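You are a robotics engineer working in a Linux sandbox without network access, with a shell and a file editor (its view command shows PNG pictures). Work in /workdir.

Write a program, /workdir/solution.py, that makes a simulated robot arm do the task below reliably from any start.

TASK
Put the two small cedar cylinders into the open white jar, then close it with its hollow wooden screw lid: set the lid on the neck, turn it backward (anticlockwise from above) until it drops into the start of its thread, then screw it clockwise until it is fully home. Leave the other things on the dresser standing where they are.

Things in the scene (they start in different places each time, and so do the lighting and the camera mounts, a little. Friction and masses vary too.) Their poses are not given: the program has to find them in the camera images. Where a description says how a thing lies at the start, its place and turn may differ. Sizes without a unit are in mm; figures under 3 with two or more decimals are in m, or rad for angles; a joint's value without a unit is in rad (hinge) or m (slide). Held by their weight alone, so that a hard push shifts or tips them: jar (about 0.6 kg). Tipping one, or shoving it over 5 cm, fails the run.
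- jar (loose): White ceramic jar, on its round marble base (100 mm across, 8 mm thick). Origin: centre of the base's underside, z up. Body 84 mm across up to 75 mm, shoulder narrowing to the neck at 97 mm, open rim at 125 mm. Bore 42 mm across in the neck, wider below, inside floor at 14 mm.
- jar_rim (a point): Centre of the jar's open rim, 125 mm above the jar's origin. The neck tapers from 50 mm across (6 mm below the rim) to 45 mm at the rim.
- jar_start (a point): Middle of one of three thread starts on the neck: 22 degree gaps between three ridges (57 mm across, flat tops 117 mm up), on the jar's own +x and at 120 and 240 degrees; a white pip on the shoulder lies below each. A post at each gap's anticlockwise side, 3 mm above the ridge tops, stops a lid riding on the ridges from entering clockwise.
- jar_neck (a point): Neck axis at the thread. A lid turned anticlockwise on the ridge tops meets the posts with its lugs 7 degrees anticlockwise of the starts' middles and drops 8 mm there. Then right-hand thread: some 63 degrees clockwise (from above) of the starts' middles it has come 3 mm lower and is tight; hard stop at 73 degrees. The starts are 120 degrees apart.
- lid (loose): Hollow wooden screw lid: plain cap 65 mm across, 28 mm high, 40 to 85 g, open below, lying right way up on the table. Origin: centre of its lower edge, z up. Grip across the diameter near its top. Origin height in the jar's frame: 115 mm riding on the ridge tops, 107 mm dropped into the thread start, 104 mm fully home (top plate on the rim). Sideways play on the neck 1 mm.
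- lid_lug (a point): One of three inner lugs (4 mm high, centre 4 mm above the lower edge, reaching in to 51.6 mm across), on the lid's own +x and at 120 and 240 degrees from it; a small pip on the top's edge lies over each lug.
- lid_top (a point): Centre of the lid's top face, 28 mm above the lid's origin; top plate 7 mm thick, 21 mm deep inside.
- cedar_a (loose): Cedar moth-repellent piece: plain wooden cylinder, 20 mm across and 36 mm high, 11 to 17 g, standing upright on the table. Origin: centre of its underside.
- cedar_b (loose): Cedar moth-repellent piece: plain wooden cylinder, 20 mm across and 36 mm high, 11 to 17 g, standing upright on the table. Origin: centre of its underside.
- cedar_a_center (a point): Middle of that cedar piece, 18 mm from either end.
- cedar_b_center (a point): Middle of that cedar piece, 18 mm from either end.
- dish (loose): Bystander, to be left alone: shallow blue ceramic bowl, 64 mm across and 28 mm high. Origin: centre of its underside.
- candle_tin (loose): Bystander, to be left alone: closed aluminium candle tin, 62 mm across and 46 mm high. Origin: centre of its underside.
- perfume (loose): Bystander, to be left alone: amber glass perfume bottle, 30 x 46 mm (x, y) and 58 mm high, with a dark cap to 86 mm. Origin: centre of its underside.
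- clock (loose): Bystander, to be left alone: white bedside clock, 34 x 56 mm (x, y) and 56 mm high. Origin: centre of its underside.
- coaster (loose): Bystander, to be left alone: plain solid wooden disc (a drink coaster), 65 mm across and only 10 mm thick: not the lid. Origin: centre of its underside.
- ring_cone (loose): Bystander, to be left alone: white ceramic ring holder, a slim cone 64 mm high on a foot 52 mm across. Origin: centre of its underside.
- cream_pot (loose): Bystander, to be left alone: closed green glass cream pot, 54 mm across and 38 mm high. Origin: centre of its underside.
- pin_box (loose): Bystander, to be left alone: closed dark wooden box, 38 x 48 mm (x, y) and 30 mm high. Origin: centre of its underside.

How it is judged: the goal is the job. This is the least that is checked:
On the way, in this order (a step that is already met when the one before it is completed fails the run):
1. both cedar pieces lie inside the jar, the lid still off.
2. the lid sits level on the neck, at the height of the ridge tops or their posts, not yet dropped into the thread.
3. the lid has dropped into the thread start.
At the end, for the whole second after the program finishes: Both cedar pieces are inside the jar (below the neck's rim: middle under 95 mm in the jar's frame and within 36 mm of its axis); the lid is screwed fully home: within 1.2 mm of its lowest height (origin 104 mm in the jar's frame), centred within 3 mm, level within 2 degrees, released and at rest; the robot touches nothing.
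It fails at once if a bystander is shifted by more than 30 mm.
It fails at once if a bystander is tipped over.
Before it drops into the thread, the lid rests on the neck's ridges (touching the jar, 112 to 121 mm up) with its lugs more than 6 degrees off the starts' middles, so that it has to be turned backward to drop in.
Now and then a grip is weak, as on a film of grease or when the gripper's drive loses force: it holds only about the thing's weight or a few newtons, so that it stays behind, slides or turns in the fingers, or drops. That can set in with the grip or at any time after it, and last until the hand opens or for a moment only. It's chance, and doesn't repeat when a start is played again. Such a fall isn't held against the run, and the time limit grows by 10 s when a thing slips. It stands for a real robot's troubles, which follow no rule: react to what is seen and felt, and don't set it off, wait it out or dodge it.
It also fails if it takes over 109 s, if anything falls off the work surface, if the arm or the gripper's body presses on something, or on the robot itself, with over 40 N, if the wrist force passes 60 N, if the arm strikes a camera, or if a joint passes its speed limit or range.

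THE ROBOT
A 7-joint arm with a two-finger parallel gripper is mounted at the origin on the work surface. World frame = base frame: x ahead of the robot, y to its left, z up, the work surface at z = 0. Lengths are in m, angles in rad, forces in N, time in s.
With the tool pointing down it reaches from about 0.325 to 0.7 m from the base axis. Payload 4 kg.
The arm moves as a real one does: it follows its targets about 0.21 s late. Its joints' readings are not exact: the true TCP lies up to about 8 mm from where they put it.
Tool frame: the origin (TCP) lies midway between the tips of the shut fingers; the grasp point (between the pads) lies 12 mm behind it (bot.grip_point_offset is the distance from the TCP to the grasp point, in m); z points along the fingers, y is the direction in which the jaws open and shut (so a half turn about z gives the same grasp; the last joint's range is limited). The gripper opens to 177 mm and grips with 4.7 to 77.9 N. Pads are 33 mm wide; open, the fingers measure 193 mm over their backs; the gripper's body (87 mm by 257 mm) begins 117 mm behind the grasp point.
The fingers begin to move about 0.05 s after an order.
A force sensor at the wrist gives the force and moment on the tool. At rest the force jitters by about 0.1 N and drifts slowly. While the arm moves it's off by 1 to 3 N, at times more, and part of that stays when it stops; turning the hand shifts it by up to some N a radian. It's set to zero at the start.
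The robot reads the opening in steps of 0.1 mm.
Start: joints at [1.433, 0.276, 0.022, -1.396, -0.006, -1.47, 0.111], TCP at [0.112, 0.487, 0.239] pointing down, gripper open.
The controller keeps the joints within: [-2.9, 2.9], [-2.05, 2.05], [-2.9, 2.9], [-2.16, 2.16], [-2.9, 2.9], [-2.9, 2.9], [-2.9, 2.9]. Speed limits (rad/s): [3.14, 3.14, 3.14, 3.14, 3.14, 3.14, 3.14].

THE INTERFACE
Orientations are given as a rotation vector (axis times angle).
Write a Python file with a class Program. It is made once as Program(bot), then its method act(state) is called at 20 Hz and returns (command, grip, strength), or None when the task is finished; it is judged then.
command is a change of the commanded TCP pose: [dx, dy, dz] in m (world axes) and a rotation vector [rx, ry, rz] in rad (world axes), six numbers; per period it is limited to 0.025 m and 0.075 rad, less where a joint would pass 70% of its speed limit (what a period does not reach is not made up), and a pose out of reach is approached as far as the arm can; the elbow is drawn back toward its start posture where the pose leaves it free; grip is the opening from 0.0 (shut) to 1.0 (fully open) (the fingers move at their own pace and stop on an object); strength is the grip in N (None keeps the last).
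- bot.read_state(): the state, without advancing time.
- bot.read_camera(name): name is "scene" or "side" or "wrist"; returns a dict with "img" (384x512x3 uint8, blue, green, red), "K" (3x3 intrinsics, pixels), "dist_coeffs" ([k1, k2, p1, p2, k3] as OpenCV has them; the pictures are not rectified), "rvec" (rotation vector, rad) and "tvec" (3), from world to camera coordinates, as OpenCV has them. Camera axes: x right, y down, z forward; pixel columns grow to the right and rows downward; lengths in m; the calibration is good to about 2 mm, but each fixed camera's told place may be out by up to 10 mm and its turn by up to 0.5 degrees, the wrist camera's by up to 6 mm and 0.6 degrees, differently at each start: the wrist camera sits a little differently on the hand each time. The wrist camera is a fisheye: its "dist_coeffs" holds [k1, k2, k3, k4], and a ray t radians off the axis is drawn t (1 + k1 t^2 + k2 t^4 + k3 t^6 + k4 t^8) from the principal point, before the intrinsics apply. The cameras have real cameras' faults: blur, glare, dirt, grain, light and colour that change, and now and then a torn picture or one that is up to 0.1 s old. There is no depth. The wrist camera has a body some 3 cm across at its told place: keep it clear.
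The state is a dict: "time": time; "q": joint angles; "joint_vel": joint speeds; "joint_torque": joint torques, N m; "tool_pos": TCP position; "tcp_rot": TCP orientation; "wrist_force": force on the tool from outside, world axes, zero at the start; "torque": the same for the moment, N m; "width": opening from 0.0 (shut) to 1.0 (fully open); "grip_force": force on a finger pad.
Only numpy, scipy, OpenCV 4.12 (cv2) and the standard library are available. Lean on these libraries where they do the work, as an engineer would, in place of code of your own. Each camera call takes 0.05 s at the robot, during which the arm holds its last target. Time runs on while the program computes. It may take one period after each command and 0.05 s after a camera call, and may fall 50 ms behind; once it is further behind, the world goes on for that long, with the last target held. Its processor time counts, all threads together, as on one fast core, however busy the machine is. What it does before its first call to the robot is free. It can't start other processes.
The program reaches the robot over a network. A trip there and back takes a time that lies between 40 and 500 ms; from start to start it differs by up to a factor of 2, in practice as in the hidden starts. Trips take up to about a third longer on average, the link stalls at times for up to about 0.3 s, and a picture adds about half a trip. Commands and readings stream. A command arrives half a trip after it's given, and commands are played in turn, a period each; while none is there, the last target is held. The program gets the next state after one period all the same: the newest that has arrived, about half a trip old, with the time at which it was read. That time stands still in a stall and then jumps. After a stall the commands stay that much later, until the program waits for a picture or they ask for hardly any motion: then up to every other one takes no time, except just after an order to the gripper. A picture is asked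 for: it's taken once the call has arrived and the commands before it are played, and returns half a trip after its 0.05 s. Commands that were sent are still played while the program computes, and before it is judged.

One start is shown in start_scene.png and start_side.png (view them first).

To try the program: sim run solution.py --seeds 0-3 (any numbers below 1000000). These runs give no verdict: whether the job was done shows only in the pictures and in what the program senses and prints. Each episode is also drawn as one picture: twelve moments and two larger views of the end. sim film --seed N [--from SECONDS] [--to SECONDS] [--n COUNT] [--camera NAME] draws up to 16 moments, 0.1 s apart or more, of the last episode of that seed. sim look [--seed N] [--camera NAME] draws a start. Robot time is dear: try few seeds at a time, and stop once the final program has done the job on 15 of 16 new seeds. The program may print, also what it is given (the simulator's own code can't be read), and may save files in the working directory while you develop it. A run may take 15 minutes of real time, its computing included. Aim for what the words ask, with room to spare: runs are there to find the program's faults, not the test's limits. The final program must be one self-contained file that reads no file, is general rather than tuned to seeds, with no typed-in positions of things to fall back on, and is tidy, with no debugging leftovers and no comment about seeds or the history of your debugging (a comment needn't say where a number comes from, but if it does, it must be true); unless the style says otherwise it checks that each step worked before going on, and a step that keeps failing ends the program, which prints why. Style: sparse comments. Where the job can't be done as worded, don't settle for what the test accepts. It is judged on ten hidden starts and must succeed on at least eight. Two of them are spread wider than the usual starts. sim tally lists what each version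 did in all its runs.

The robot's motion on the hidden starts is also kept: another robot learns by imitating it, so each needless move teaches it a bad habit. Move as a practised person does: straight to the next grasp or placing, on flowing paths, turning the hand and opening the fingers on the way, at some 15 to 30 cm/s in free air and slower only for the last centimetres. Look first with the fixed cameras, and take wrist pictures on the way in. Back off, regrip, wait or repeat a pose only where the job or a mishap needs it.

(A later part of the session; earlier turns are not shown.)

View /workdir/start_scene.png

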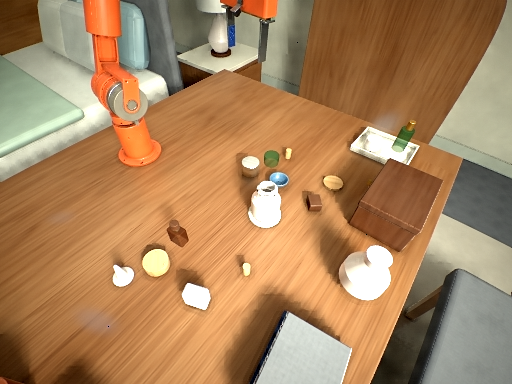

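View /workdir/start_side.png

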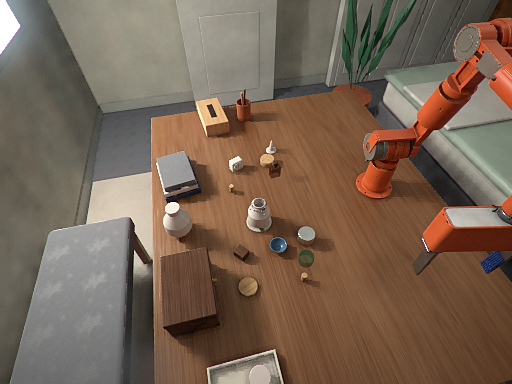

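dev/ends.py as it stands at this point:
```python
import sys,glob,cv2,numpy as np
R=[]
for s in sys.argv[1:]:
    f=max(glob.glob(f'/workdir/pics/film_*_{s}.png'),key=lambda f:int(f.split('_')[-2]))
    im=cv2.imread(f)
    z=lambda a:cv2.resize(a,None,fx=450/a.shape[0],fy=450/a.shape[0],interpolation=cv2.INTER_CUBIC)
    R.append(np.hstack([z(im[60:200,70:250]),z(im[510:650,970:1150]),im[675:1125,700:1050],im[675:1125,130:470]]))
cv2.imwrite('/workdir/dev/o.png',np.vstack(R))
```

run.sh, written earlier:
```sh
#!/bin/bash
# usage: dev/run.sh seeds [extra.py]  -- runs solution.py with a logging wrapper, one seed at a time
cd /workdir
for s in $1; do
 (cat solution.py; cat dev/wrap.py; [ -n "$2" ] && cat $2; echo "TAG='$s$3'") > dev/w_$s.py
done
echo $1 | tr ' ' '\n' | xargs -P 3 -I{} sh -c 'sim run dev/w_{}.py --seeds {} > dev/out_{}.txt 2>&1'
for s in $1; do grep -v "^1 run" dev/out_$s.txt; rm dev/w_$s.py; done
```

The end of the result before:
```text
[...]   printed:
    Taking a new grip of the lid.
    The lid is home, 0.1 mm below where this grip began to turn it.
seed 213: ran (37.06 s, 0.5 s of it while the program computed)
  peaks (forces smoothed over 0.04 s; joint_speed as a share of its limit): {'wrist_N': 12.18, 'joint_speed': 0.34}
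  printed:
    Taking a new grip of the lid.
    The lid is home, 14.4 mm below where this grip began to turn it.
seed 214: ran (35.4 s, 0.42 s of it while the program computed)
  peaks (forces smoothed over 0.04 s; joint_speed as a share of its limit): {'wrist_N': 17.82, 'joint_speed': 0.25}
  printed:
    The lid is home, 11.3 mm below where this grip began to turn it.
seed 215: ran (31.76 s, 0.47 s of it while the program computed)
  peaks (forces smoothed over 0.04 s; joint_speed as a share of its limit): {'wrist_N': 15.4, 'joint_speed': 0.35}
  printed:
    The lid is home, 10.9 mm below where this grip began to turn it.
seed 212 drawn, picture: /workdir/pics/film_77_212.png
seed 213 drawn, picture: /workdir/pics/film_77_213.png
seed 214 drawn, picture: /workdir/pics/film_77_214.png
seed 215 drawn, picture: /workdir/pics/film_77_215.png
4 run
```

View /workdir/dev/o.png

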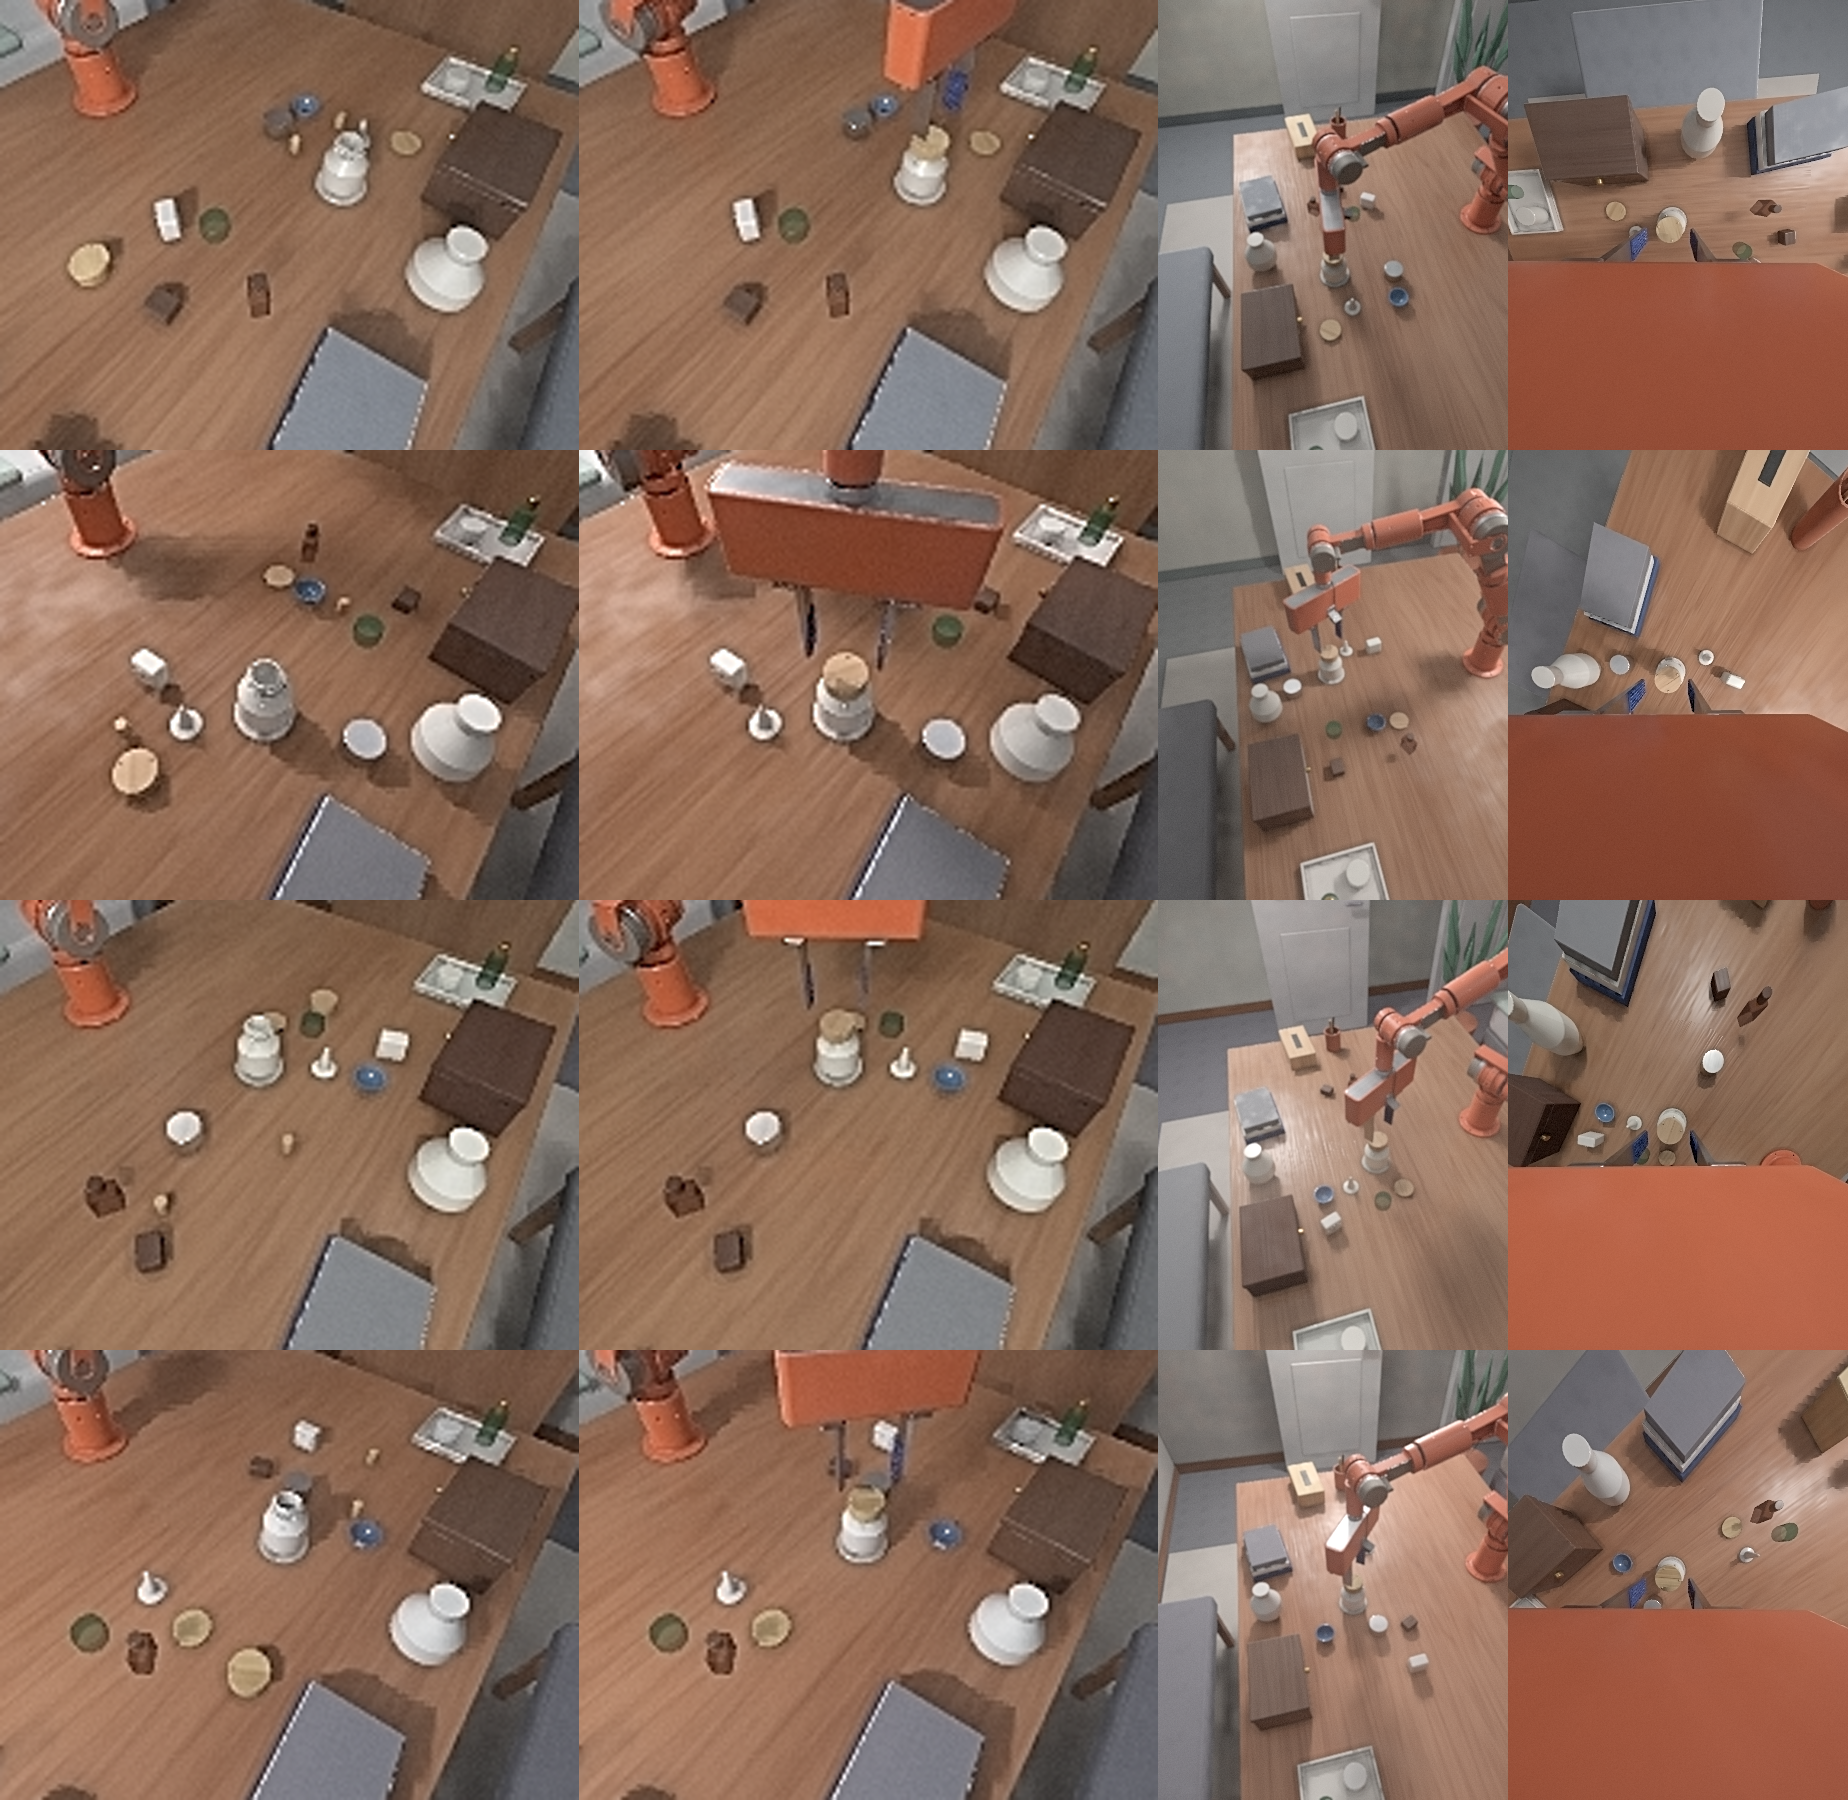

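```bash
cd /workdir && python dev/ends.py 212 213 214 215; sim film --seed 213 --from 21 --to 35 --n 16 --camera scene; dev/run.sh "212 213" | grep -v "fit_cedar"
```

View /workdir/dev/o.png

```text
picture: /workdir/pics/part_7_213.png
seed 212: ran (36.05 s, 0.67 s of it while the program computed)
 peaks : {'wrist_N': 14.47, 'joint_speed': 0.28}
 printed:
 6.8 grasp (True, 19.5, 15.0)
 8.9 fit_jar (([469.9, 10.6, -2. ]), 0.94)
 10.5 fit_jar (([470. , 10.7, -3.3]), 0.9)
 10.5 search_cedar [([0.48300001, 0.103 , 0. ])]
 14.3 grasp (True, 19.5, 15.0)
 16.0 fit_jar (([469.6, 9.4, -2. ]), 1.1)
 17.8 fit_jar (([470.4, 9.7, -3.5]), 0.92)
 20.0 fit_lid (([551.7, 292.8, 2.1]), 0.91, ([ -6. , -1.4, 104.2]))
 20.0 fit_lid (([550.6, 292.8, -1. ]), 0.9, ([ -6.9, -1.9, 107.3]))
 20.0 lid_angle (9, 1.13)
 21.6 grasp (True, 64.2, 20.0)
 21.6 pick_lid ('start', ([102. , 4.59]))
 24.6 fit_lid (([472.1, 10.3, 148.8]), 0.79, ([ 1.3, -0.8, 14.2]))
 24.6 lid_angle (11, 0.92)
 26.3 lower (True, 129.9)
 27.6 lower (True, 127.7)
 30.1 lower (False, 120.7)
 30.5 lower (True, 120.1)
 30.5 enter (True, 39, 120.1)
 32.9 tighten 116.9
 33.2 fit_lid (([470.8, 9.5, 103.7]), 0.9, ([ 1.4, -0.6, 13.2]))
 33.2 lid_angle (8, 1.23)
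 The lid is home, 10.9 mm below where this grip began to turn it.
 33.2 screw_home True
seed 212 drawn, picture: /workdir/pics/film_78_212.png
seed 213: ran (32.37 s, 0.27 s of it while the program computed)
 peaks : {'wrist_N': 13.23, 'joint_speed': 0.3}
 printed:
 5.9 grasp (True, 19.5, 15.0)
 7.8 fit_jar (([601. , -15.8, -0.2]), 0.84)
 9.3 fit_jar (([601.6, -15.7, -1.2]), 0.95)
 12.5 grasp (True, 19.5, 15.0)
 14.5 fit_jar (([601.5, -15.8, -1. ]), 0.98)
 16.0 fit_jar (([601.7, -14.3, -1. ]), 0.9)
 18.1 fit_lid (([610.1, 223.6, -2.5]), 1.09, ([ 10. , -7.6, 109. ]))
 18.1 fit_lid (([610.2, 223.6, -1.8]), 1.09, ([ 10.2, -7.6, 108.3]))
 18.1 lid_angle (19, 1.08)
 19.6 grasp (True, 64.2, 20.0)
 19.6 pick_lid ('start', ([88. , 0.8]))
 21.8 fit_lid (([601.1, -11.7, 147.5]), 0.92, ([-0.1, -0.1, 15.2]))
 21.8 lid_angle (19, 1.7)
 23.8 lower (True, 129.8)
 24.6 lower (True, 127.4)
 27.1 lower (False, 120.3)
 27.1 lower (True, 119.9)
 27.1 enter (True, 39, 119.9)
 29.4 tighten 116.6
 29.7 fit_lid (([601.8, -13.1, 101.1]), 0.83, ([-0.1, -0.1, 15.5]))
 29.7 lid_angle (19, 1.17)
 The lid is home, 11.0 mm below where this grip began to turn it.
 29.7 screw_home True
seed 213 drawn, picture: /workdir/pics/film_79_213.png
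```

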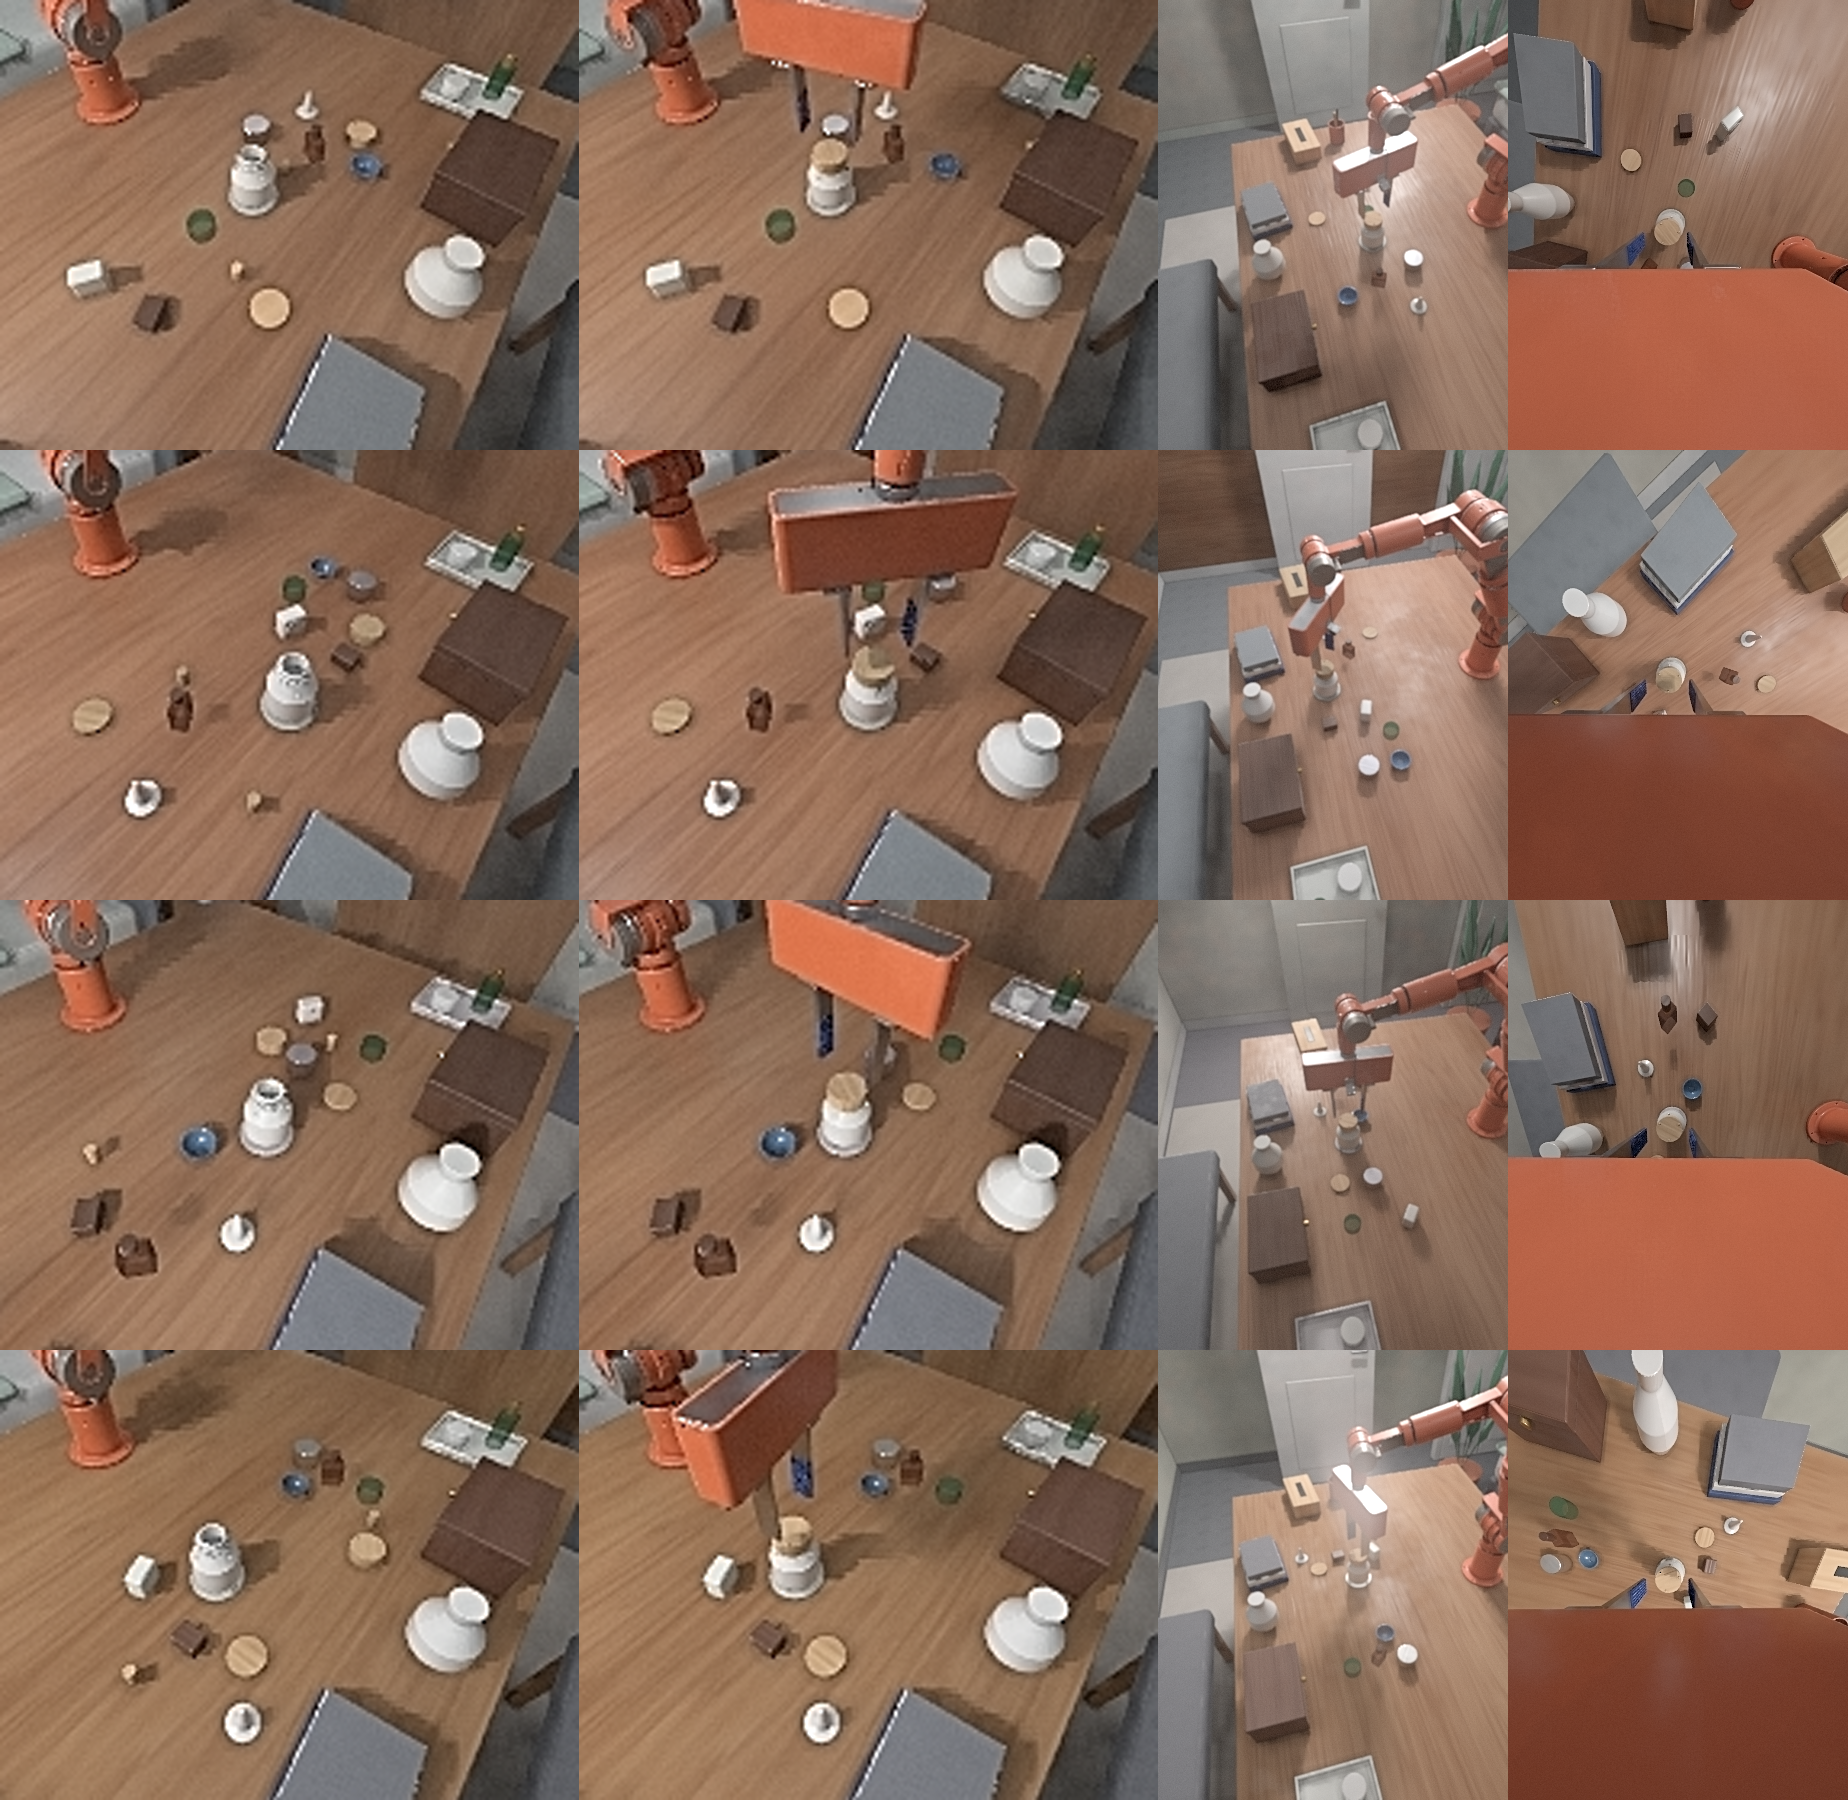

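View /workdir/pics/part_7_213.png

```bash
cd /workdir && sim run solution.py --seeds 216-219; python dev/ends.py 216 217 218 219; cp dev/o.png dev/o3.png
```

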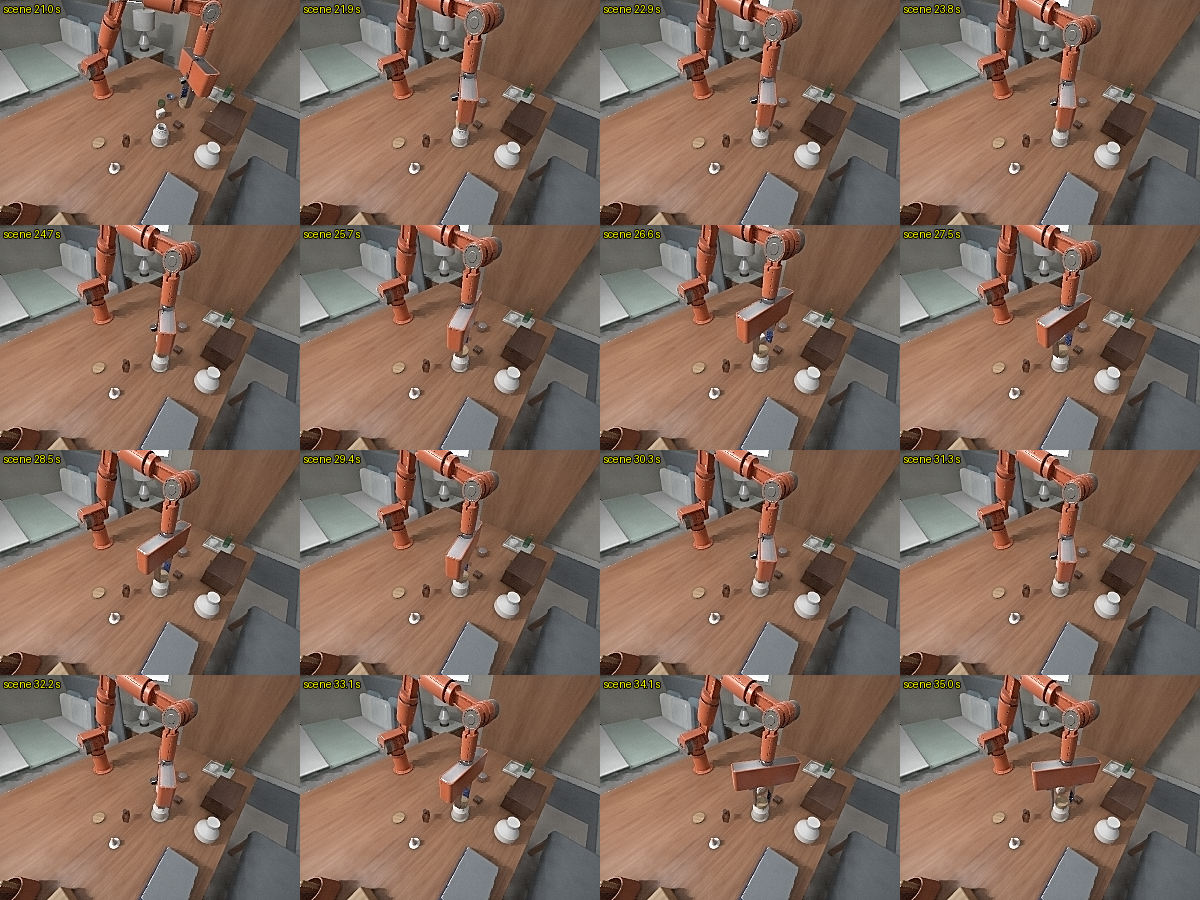

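```text
seed 216: ran (35.16 s, 0.63 s of it while the program computed)
  peaks (forces smoothed over 0.04 s; joint_speed as a share of its limit): {'wrist_N': 16.69, 'joint_speed': 0.24}
  printed:
    The lid is home, 13.3 mm below where this grip began to turn it.
seed 217: ran (34.54 s, 0.72 s of it while the program computed)
  peaks (forces smoothed over 0.04 s; joint_speed as a share of its limit): {'wrist_N': 11.87, 'joint_speed': 0.31}
  printed:
    The lid is home, 11.3 mm below where this grip began to turn it.
seed 218: ran (33.98 s, 0.67 s of it while the program computed)
  peaks (forces smoothed over 0.04 s; joint_speed as a share of its limit): {'wrist_N': 13.16, 'joint_speed': 0.36}
  printed:
    The lid is home, 11.4 mm below where this grip began to turn it.
seed 219: ran (31.85 s, 0.75 s of it while the program computed)
  peaks (forces smoothed over 0.04 s; joint_speed as a share of its limit): {'wrist_N': 13.84, 'joint_speed': 0.29}
  printed:
    The lid is home, 11.1 mm below where this grip began to turn it.
seed 216 drawn, picture: /workdir/pics/film_83_216.png
seed 217 drawn, picture: /workdir/pics/film_83_217.png
seed 218 drawn, picture: /workdir/pics/film_83_218.png
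seed 219 drawn, picture: /workdir/pics/film_83_219.png
4 run
```

View /workdir/dev/o3.png

```bash
cd /workdir && dev/run.sh "211 216" | grep -v "fit_cedar"; cat dev/plot.py
```

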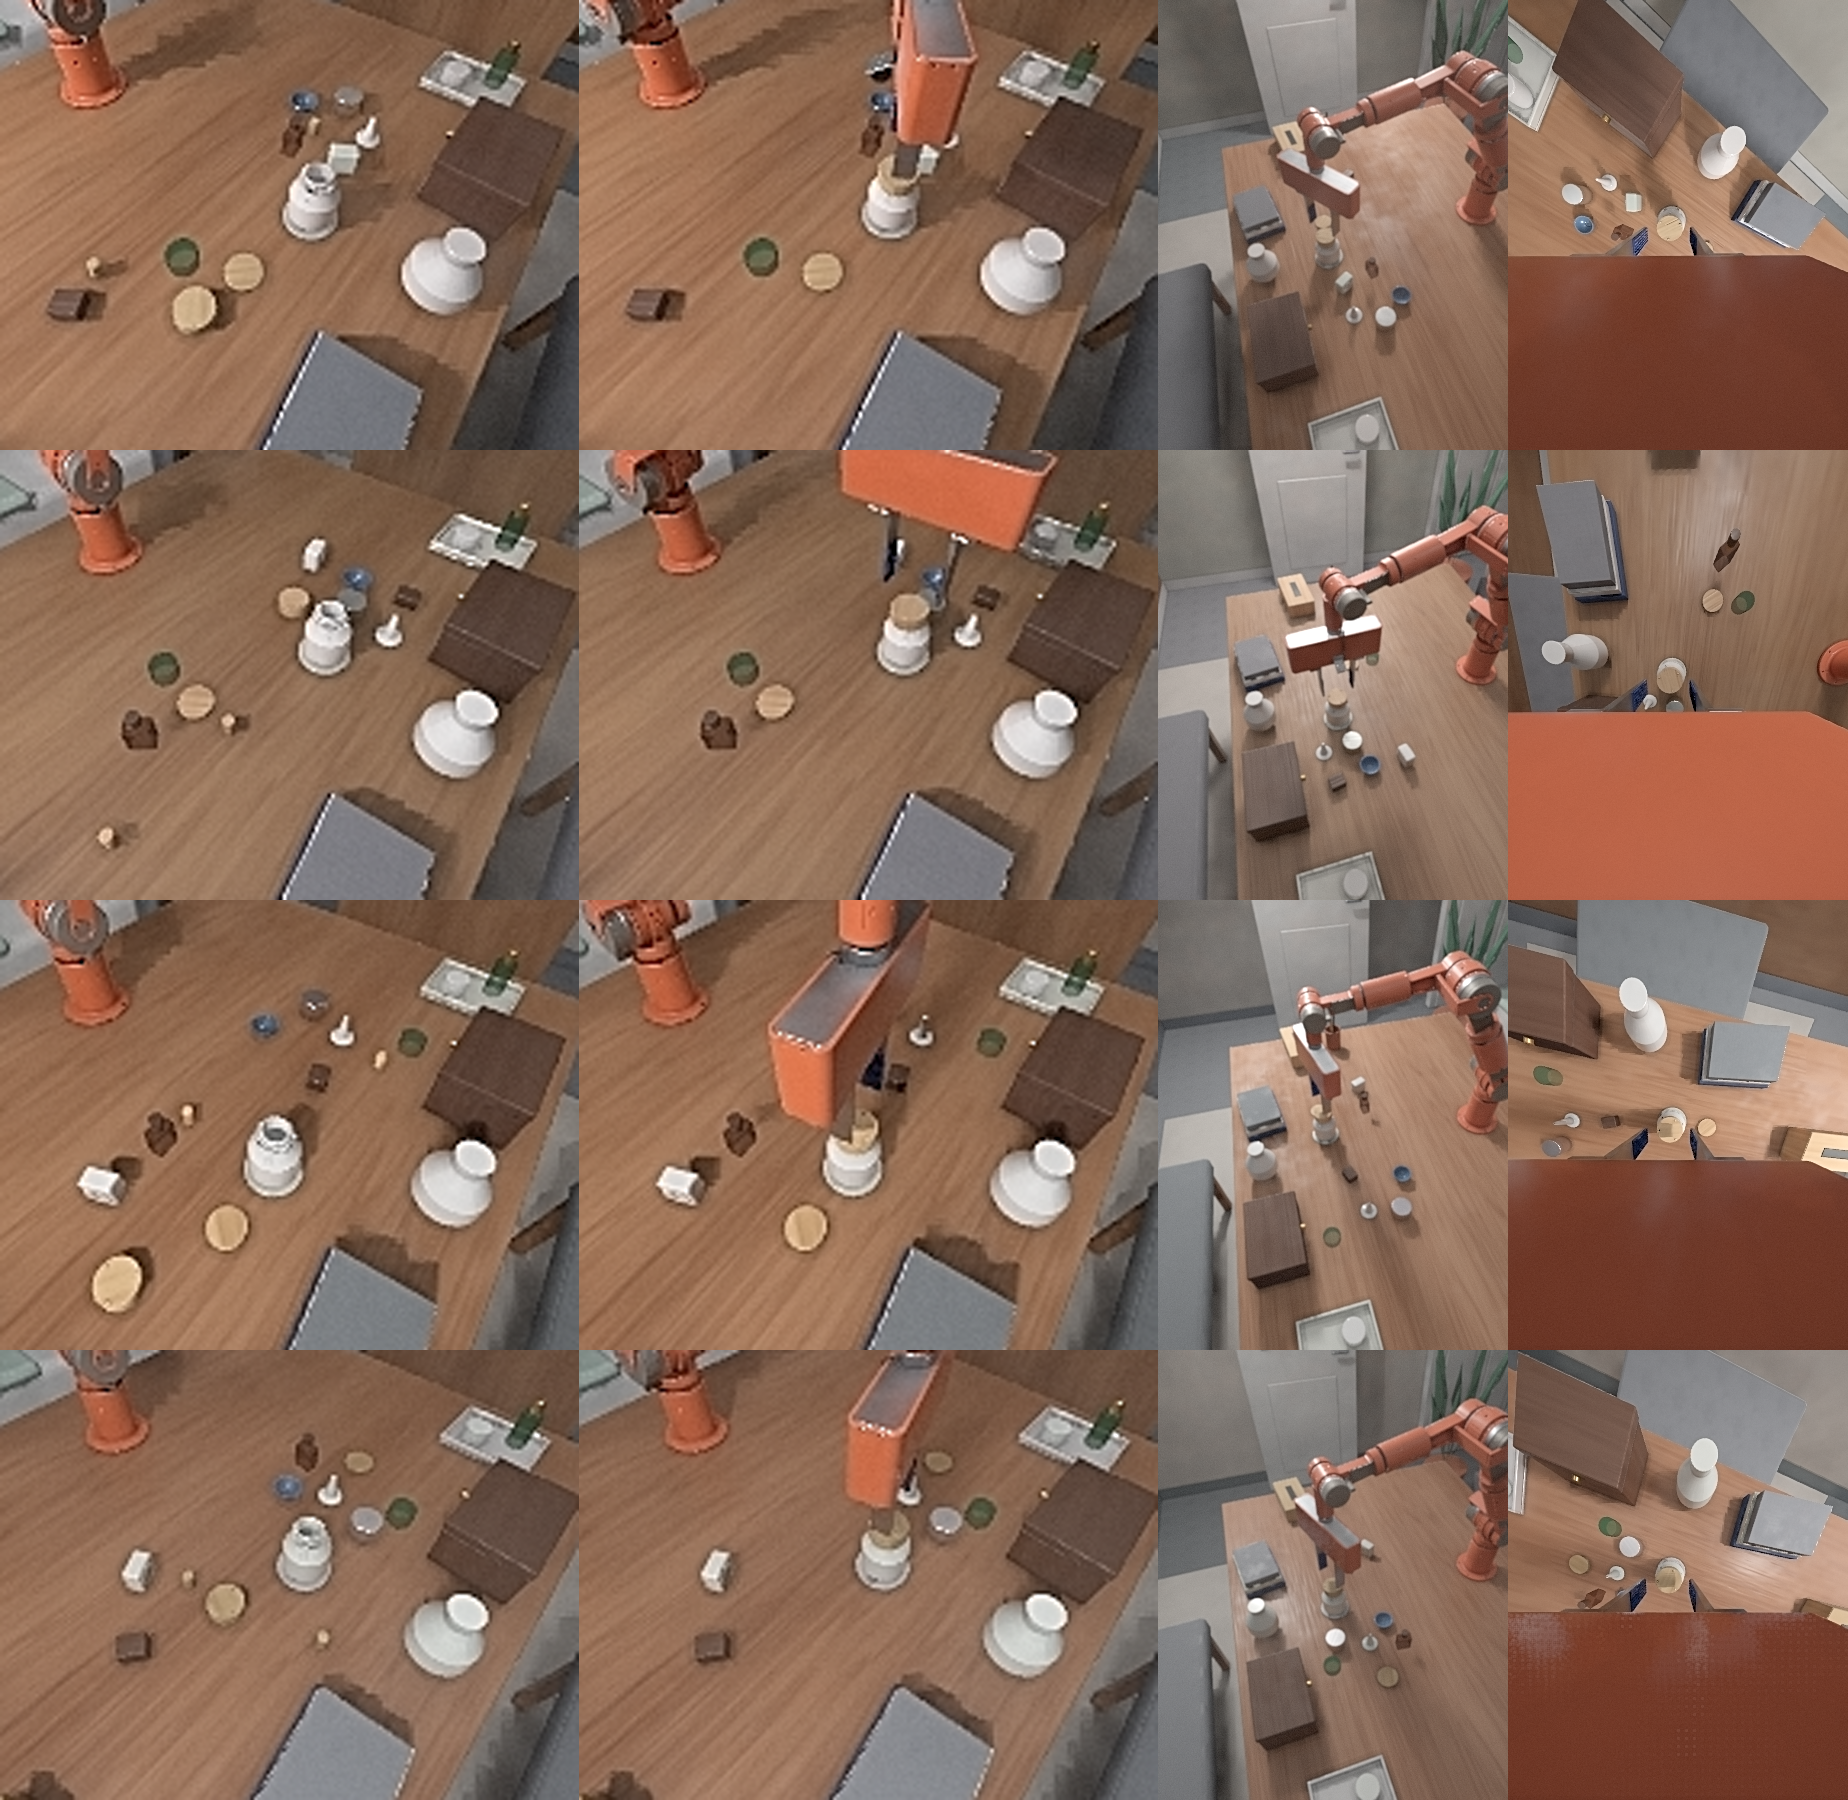

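```text
seed 211: ran (37.75 s, 0.26 s of it while the program computed)
 peaks : {'wrist_N': 13.05, 'joint_speed': 0.33}
 printed:
 5.0 grasp (True, 19.5, 15.0)
 7.5 fit_jar (([542.8, 56.8, -2. ]), 1.06)
 8.8 fit_jar (([543.3, 56.5, -3.8]), 0.86)
 12.1 grasp (True, 19.5, 15.0)
 A cedar piece slipped from the fingers.
 14.9 grasp (True, 19.5, 15.0)
 16.8 fit_jar (([542.8, 57.3, 0. ]), 1.06)
 18.2 fit_jar (([543.6, 56.1, -3.5]), 0.9)
 20.6 fit_lid (([ 663.4, -182.7, 1.8]), 1.02, ([ -2.7, -10.5, 103.2]))
 20.6 fit_lid (([ 663.2, -182.1, -1.7]), 1.01, ([ -3.3, -10.7, 106.6]))
 20.6 lid_angle (26, 0.55)
 22.0 grasp (True, 64.2, 20.0)
 22.0 pick_lid ('start', ([52. , 2.75]))
 The lid slipped from the fingers.
 23.9 fit_lid (([ 664.7, -184. , 5.1]), 1.04, ([ 1.9, 2.6, 93.3]))
 23.9 fit_lid (([ 662. , -182.6, -2.2]), 1.02, ([ -1.1, 1.9, 100.6]))
 23.9 lid_angle (-12, 0.73)
 25.3 grasp (True, 64.3, 20.0)
 25.3 pick_lid ('start', ([52. , 2.75]))
 27.5 fit_lid (([545.5, 54.3, 147.7]), 0.84, ([ 0.8, -0.1, 14.9]))
 27.5 lid_angle (-15, 1.1)
 29.6 lower (True, 128.7)
 30.0 lower (True, 128.3)
 32.4 lower (False, 121.2)
 32.5 lower (True, 120.6)
 32.5 enter (True, 39, 120.6)
 34.8 tighten 117.4
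 35.2 fit_lid (([543. , 56.7, 101.9]), 0.84, ([ 0.7, -0. , 15.4]))
 35.2 lid_angle (-23, 0.13)
 The lid is home, 11.0 mm below where this grip began to turn it.
 35.2 screw_home True
seed 211 drawn, picture: /workdir/pics/film_85_211.png
seed 216: ran (33.95 s, 0.28 s of it while the program computed)
 peaks : {'wrist_N': 16.77, 'joint_speed': 0.24}
 printed:
 5.4 grasp (True, 19.5, 15.0)
 7.5 fit_jar (([613.2, 31.8, -2.3]), 0.9)
 9.2 fit_jar (([613.8, 31.8, -2.3]), 0.74)
 13.2 grasp (True, 19.5, 15.0)
 15.8 fit_jar (([613.3, 31.8, -1.8]), 0.93)
 17.4 fit_jar (([614. , 31.5, -2. ]), 0.73)
 19.5 fit_lid (([ 582.7, -224.8, -1.5]), 0.89, ([ 10.6, -12.1, 109. ]))
 19.5 fit_lid (([ 582.6, -224.8, -2.2]), 0.9, ([ 10.5, -12.1, 109.7]))
 19.5 lid_angle (54, 1.02)
 21.1 grasp (True, 64.2, 20.0)
 21.1 pick_lid ('start', ([38. , 3.75]))
 23.5 fit_lid (([612.5, 28. , 148.5]), 0.73, ([-0.3, -0.7, 14.8]))
 23.5 lid_angle (54, 1.31)
 26.0 lower (True, 127.8)
 28.5 lower (False, 120.7)
 28.5 lower (True, 120.7)
 28.5 enter (True, 39, 120.7)
 30.8 tighten 115.6
 31.2 fit_lid (([611.9, 32.3, 101.1]), 0.74, ([-1.6, -0.6, 14.3]))
 31.2 lid_angle (46, 1.03)
 The lid is home, 12.8 mm below where this grip began to turn it.
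 31.2 screw_home True
seed 216 drawn, picture: /workdir/pics/film_84_216.png
from lib import *
T=[]
for t in sys.argv[1:]:
    r=pickle.load(open(f'/workdir/dev/runs/r{t}.pkl','rb'));S=r['st']
    k=[i for i,s in enumerate(S) if abs(s['width']*.177-.0645)<.002 and s['cmd'][2]<.142 and apart(s['cmd'],r['jar'])<.015]
    S=S[k[0]:k[-1]+12]
    tt=np.array([s['time'] for s in S]);f=np.array([s['wrist_force'] for s in S]);f=f-f[8];m=np.array([s['torque'] for s in S]);m=m-m[8]
    yaw=np.unwrap([azimuth(matrix(s['tcp_rot'])[:,0]) for s in S]);cy=np.array([s['yaw'] for s in S]);yaw+=round((cy[0]-yaw[0])/2/np.pi)*2*np.pi
    rows=[('z mm',[np.array([s['tool_pos'][2] for s in S])*1e3,np.array([s['cmd'][2] for s in S])*1e3],110,135),('F',f.T,-8,12),('Tz',[m[:,2]],-.25,.25),('yaw',[(yaw-cy[8])/DEG,(cy-cy[8])/DEG],-70,60)]
    ims=[]
    for n,ys,lo,hi in rows:
        im=np.full((190,740,3),255,np.uint8)
        for v in np.linspace(lo,hi,11)[1:-1]:
            y=int(190-(v-lo)/(hi-lo)*190);cv2.line(im,(0,y),(740,y),(225,225,225));cv2.putText(im,'%.3g'%v,(0,y),0,.33,(0,0,0))
        for q in range(int(tt[0])+1,int(tt[-1])+1):
            x=int(30+(q-tt[0])/(tt[-1]-tt[0])*700);cv2.line(im,(x,0),(x,190),(225,225,225));cv2.putText(im,str(q),(x,185),0,.33,(0,0,0))
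        for y,c in zip(ys,((255,0,0),(0,160,0),(0,0,255))):
            cv2.polylines(im,[np.int32(np.c_[30+(tt-tt[0])/(tt[-1]-tt[0])*700,190-(y-lo)/(hi-lo)*190])],False,c)
        cv2.putText(im,n+' '+t,(600,15),0,.5,(0,0,0));im[-1]=0;ims.append(im)
    T.append(np.vstack(ims))
sheet(T,2)
```

```bash
cd /workdir/dev && python plot.py 216 211 212 213
```

View /workdir/dev/o.png

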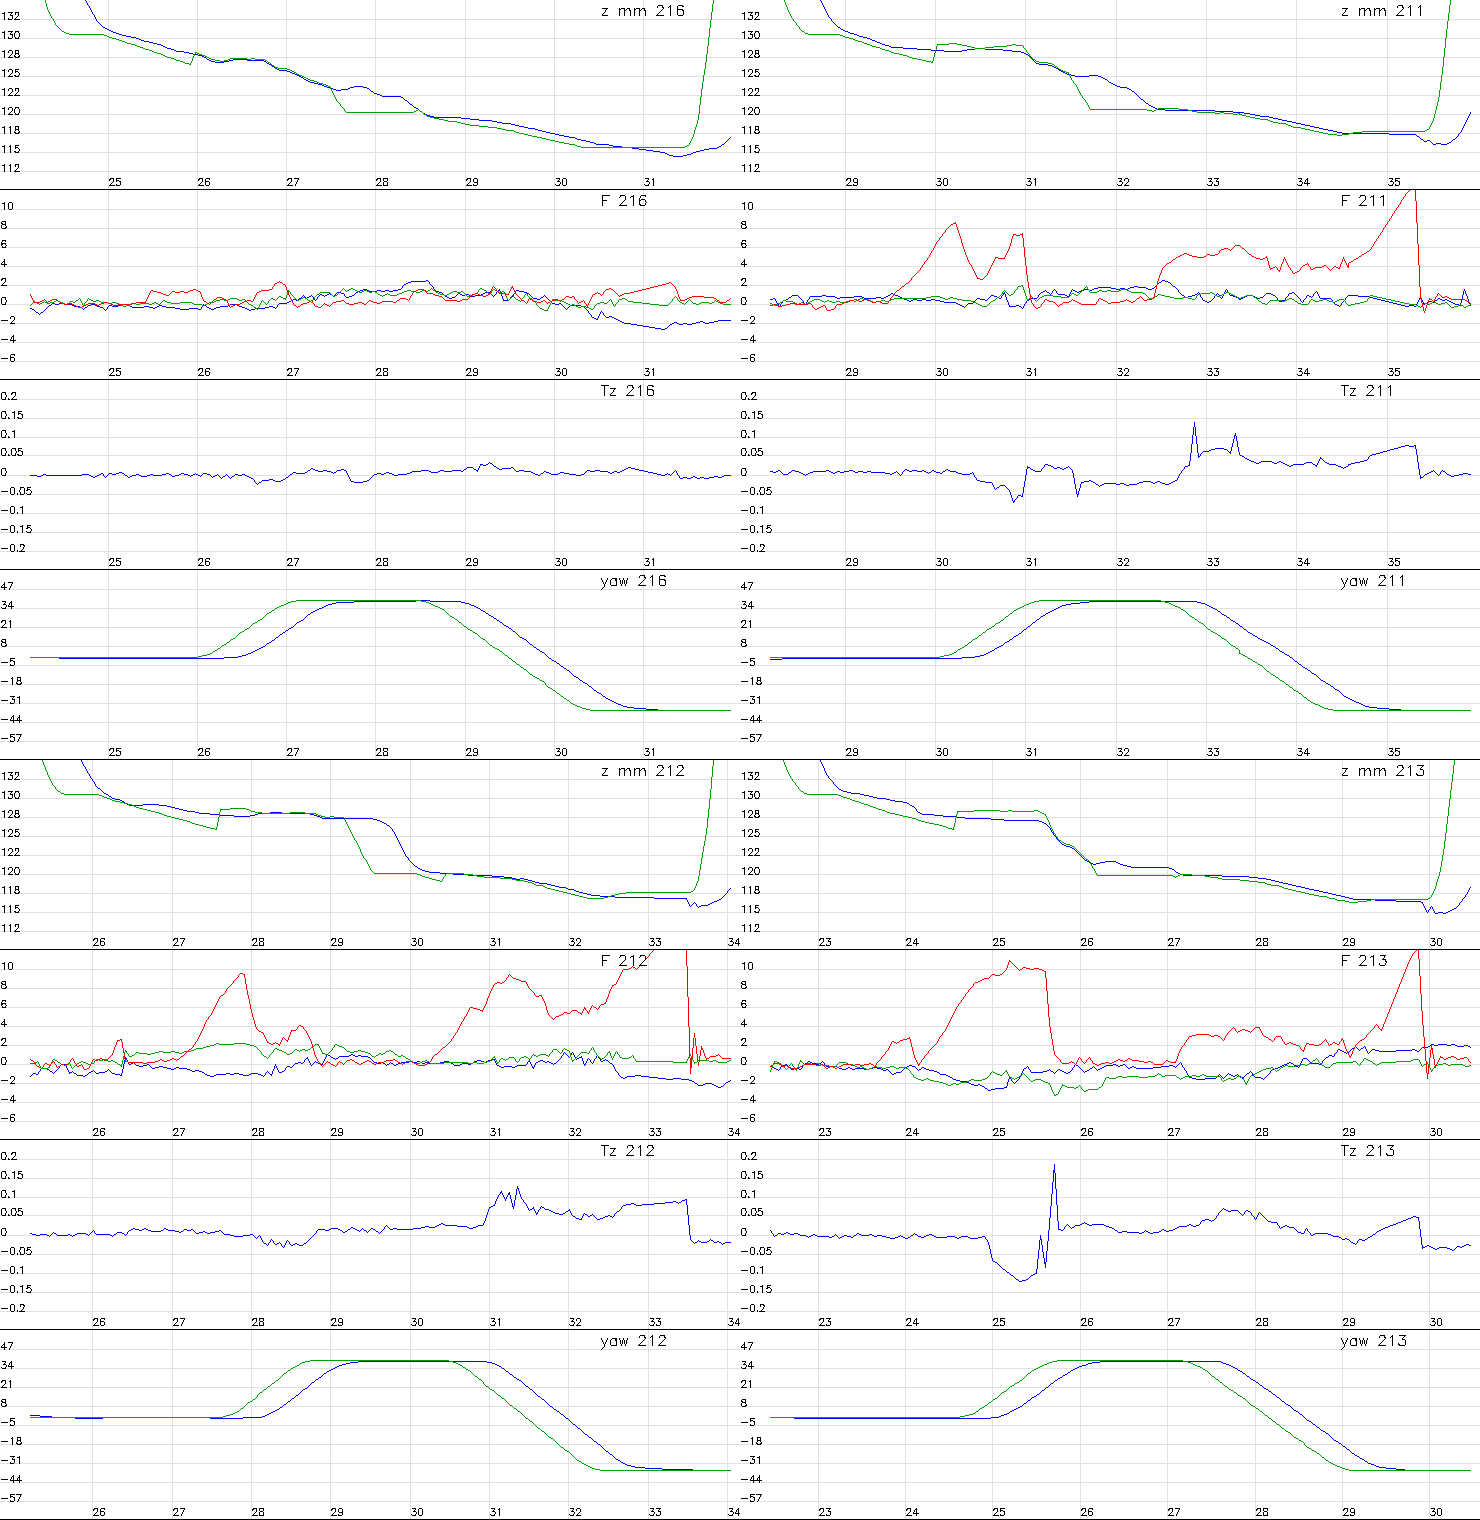

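```bash
cd /workdir && md5sum solution.py && python - <<'E'
import ast,re
s=open('solution.py').read();t=ast.parse(s)
names={n.name for n in ast.walk(t) if isinstance(n,(ast.FunctionDef,ast.ClassDef))}|{x.id for n in t.body if isinstance(n,ast.Assign) for x in ast.walk(n.targets[0]) if isinstance(x,ast.Name)}
print('unused:',[n for n in names if len(re.findall(r'\b'+n+r'\b',s))<2])
E
grep -n "open(\|seed\|pickle\|print(" solution.py; wc -l solution.py; sim tally | tail -30
```

```text
694b4f08c166cb4d8353c2c042d3a58e  solution.py
unused: ['act', 'Program']
657:            print(f"Stopped: {why}.")
808:                print("A cedar piece slipped from the fingers.")
948:            print("The lid has tilted in the fingers; putting it back.")
978:        print("Taking a new grip of the lid.")
1016:        print(f"The lid is home, {1000 * (top - arm.height):.1f} mm below where this grip began to turn it.")
1031:                print("The lid slipped from the fingers.")
1037 solution.py
versions 1-36: 55 runs
version 37, dev/w_111g.py: 1 runs, on seeds 111; peak wrist force 16 N, highest fall 90 mm
version 38, dev/w_115x.py: 1 runs, on seeds 115; peak wrist force 17 N, highest fall 75 mm
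version 39, dev/w_118a.py: 1 runs, on seeds 118; peak wrist force 43 N, highest fall 118 mm
version 40, dev/w_119i.py: 1 runs, on seeds 119; peak wrist force 14 N, highest fall 84 mm
version 41, dev/w_118a.py: 1 runs, on seeds 118; peak wrist force 14 N, highest fall 99 mm
version 42, solution.py: 4 runs, on seeds 200-203; peak wrist force 16 N, highest fall 84 mm
version 43, dev/w_200.py: 1 runs, on seeds 200; peak wrist force 15 N, highest fall 83 mm
version 44, solution.py as it stands: 16 runs, on seeds 204-219; peak wrist force 20 N, highest fall 84 mm
version 45, dev/w_213.py: 1 runs, on seeds 213; peak wrist force 13 N, highest fall 83 mm
version 46, dev/w_212.py: 1 runs, on seeds 212; peak wrist force 14 N, highest fall 83 mm
version 47, dev/w_216.py: 1 runs, on seeds 216; peak wrist force 17 N, highest fall 73 mm
version 48, dev/w_211.py: 1 runs, on seeds 211; peak wrist force 13 N, highest fall 73 mm
```

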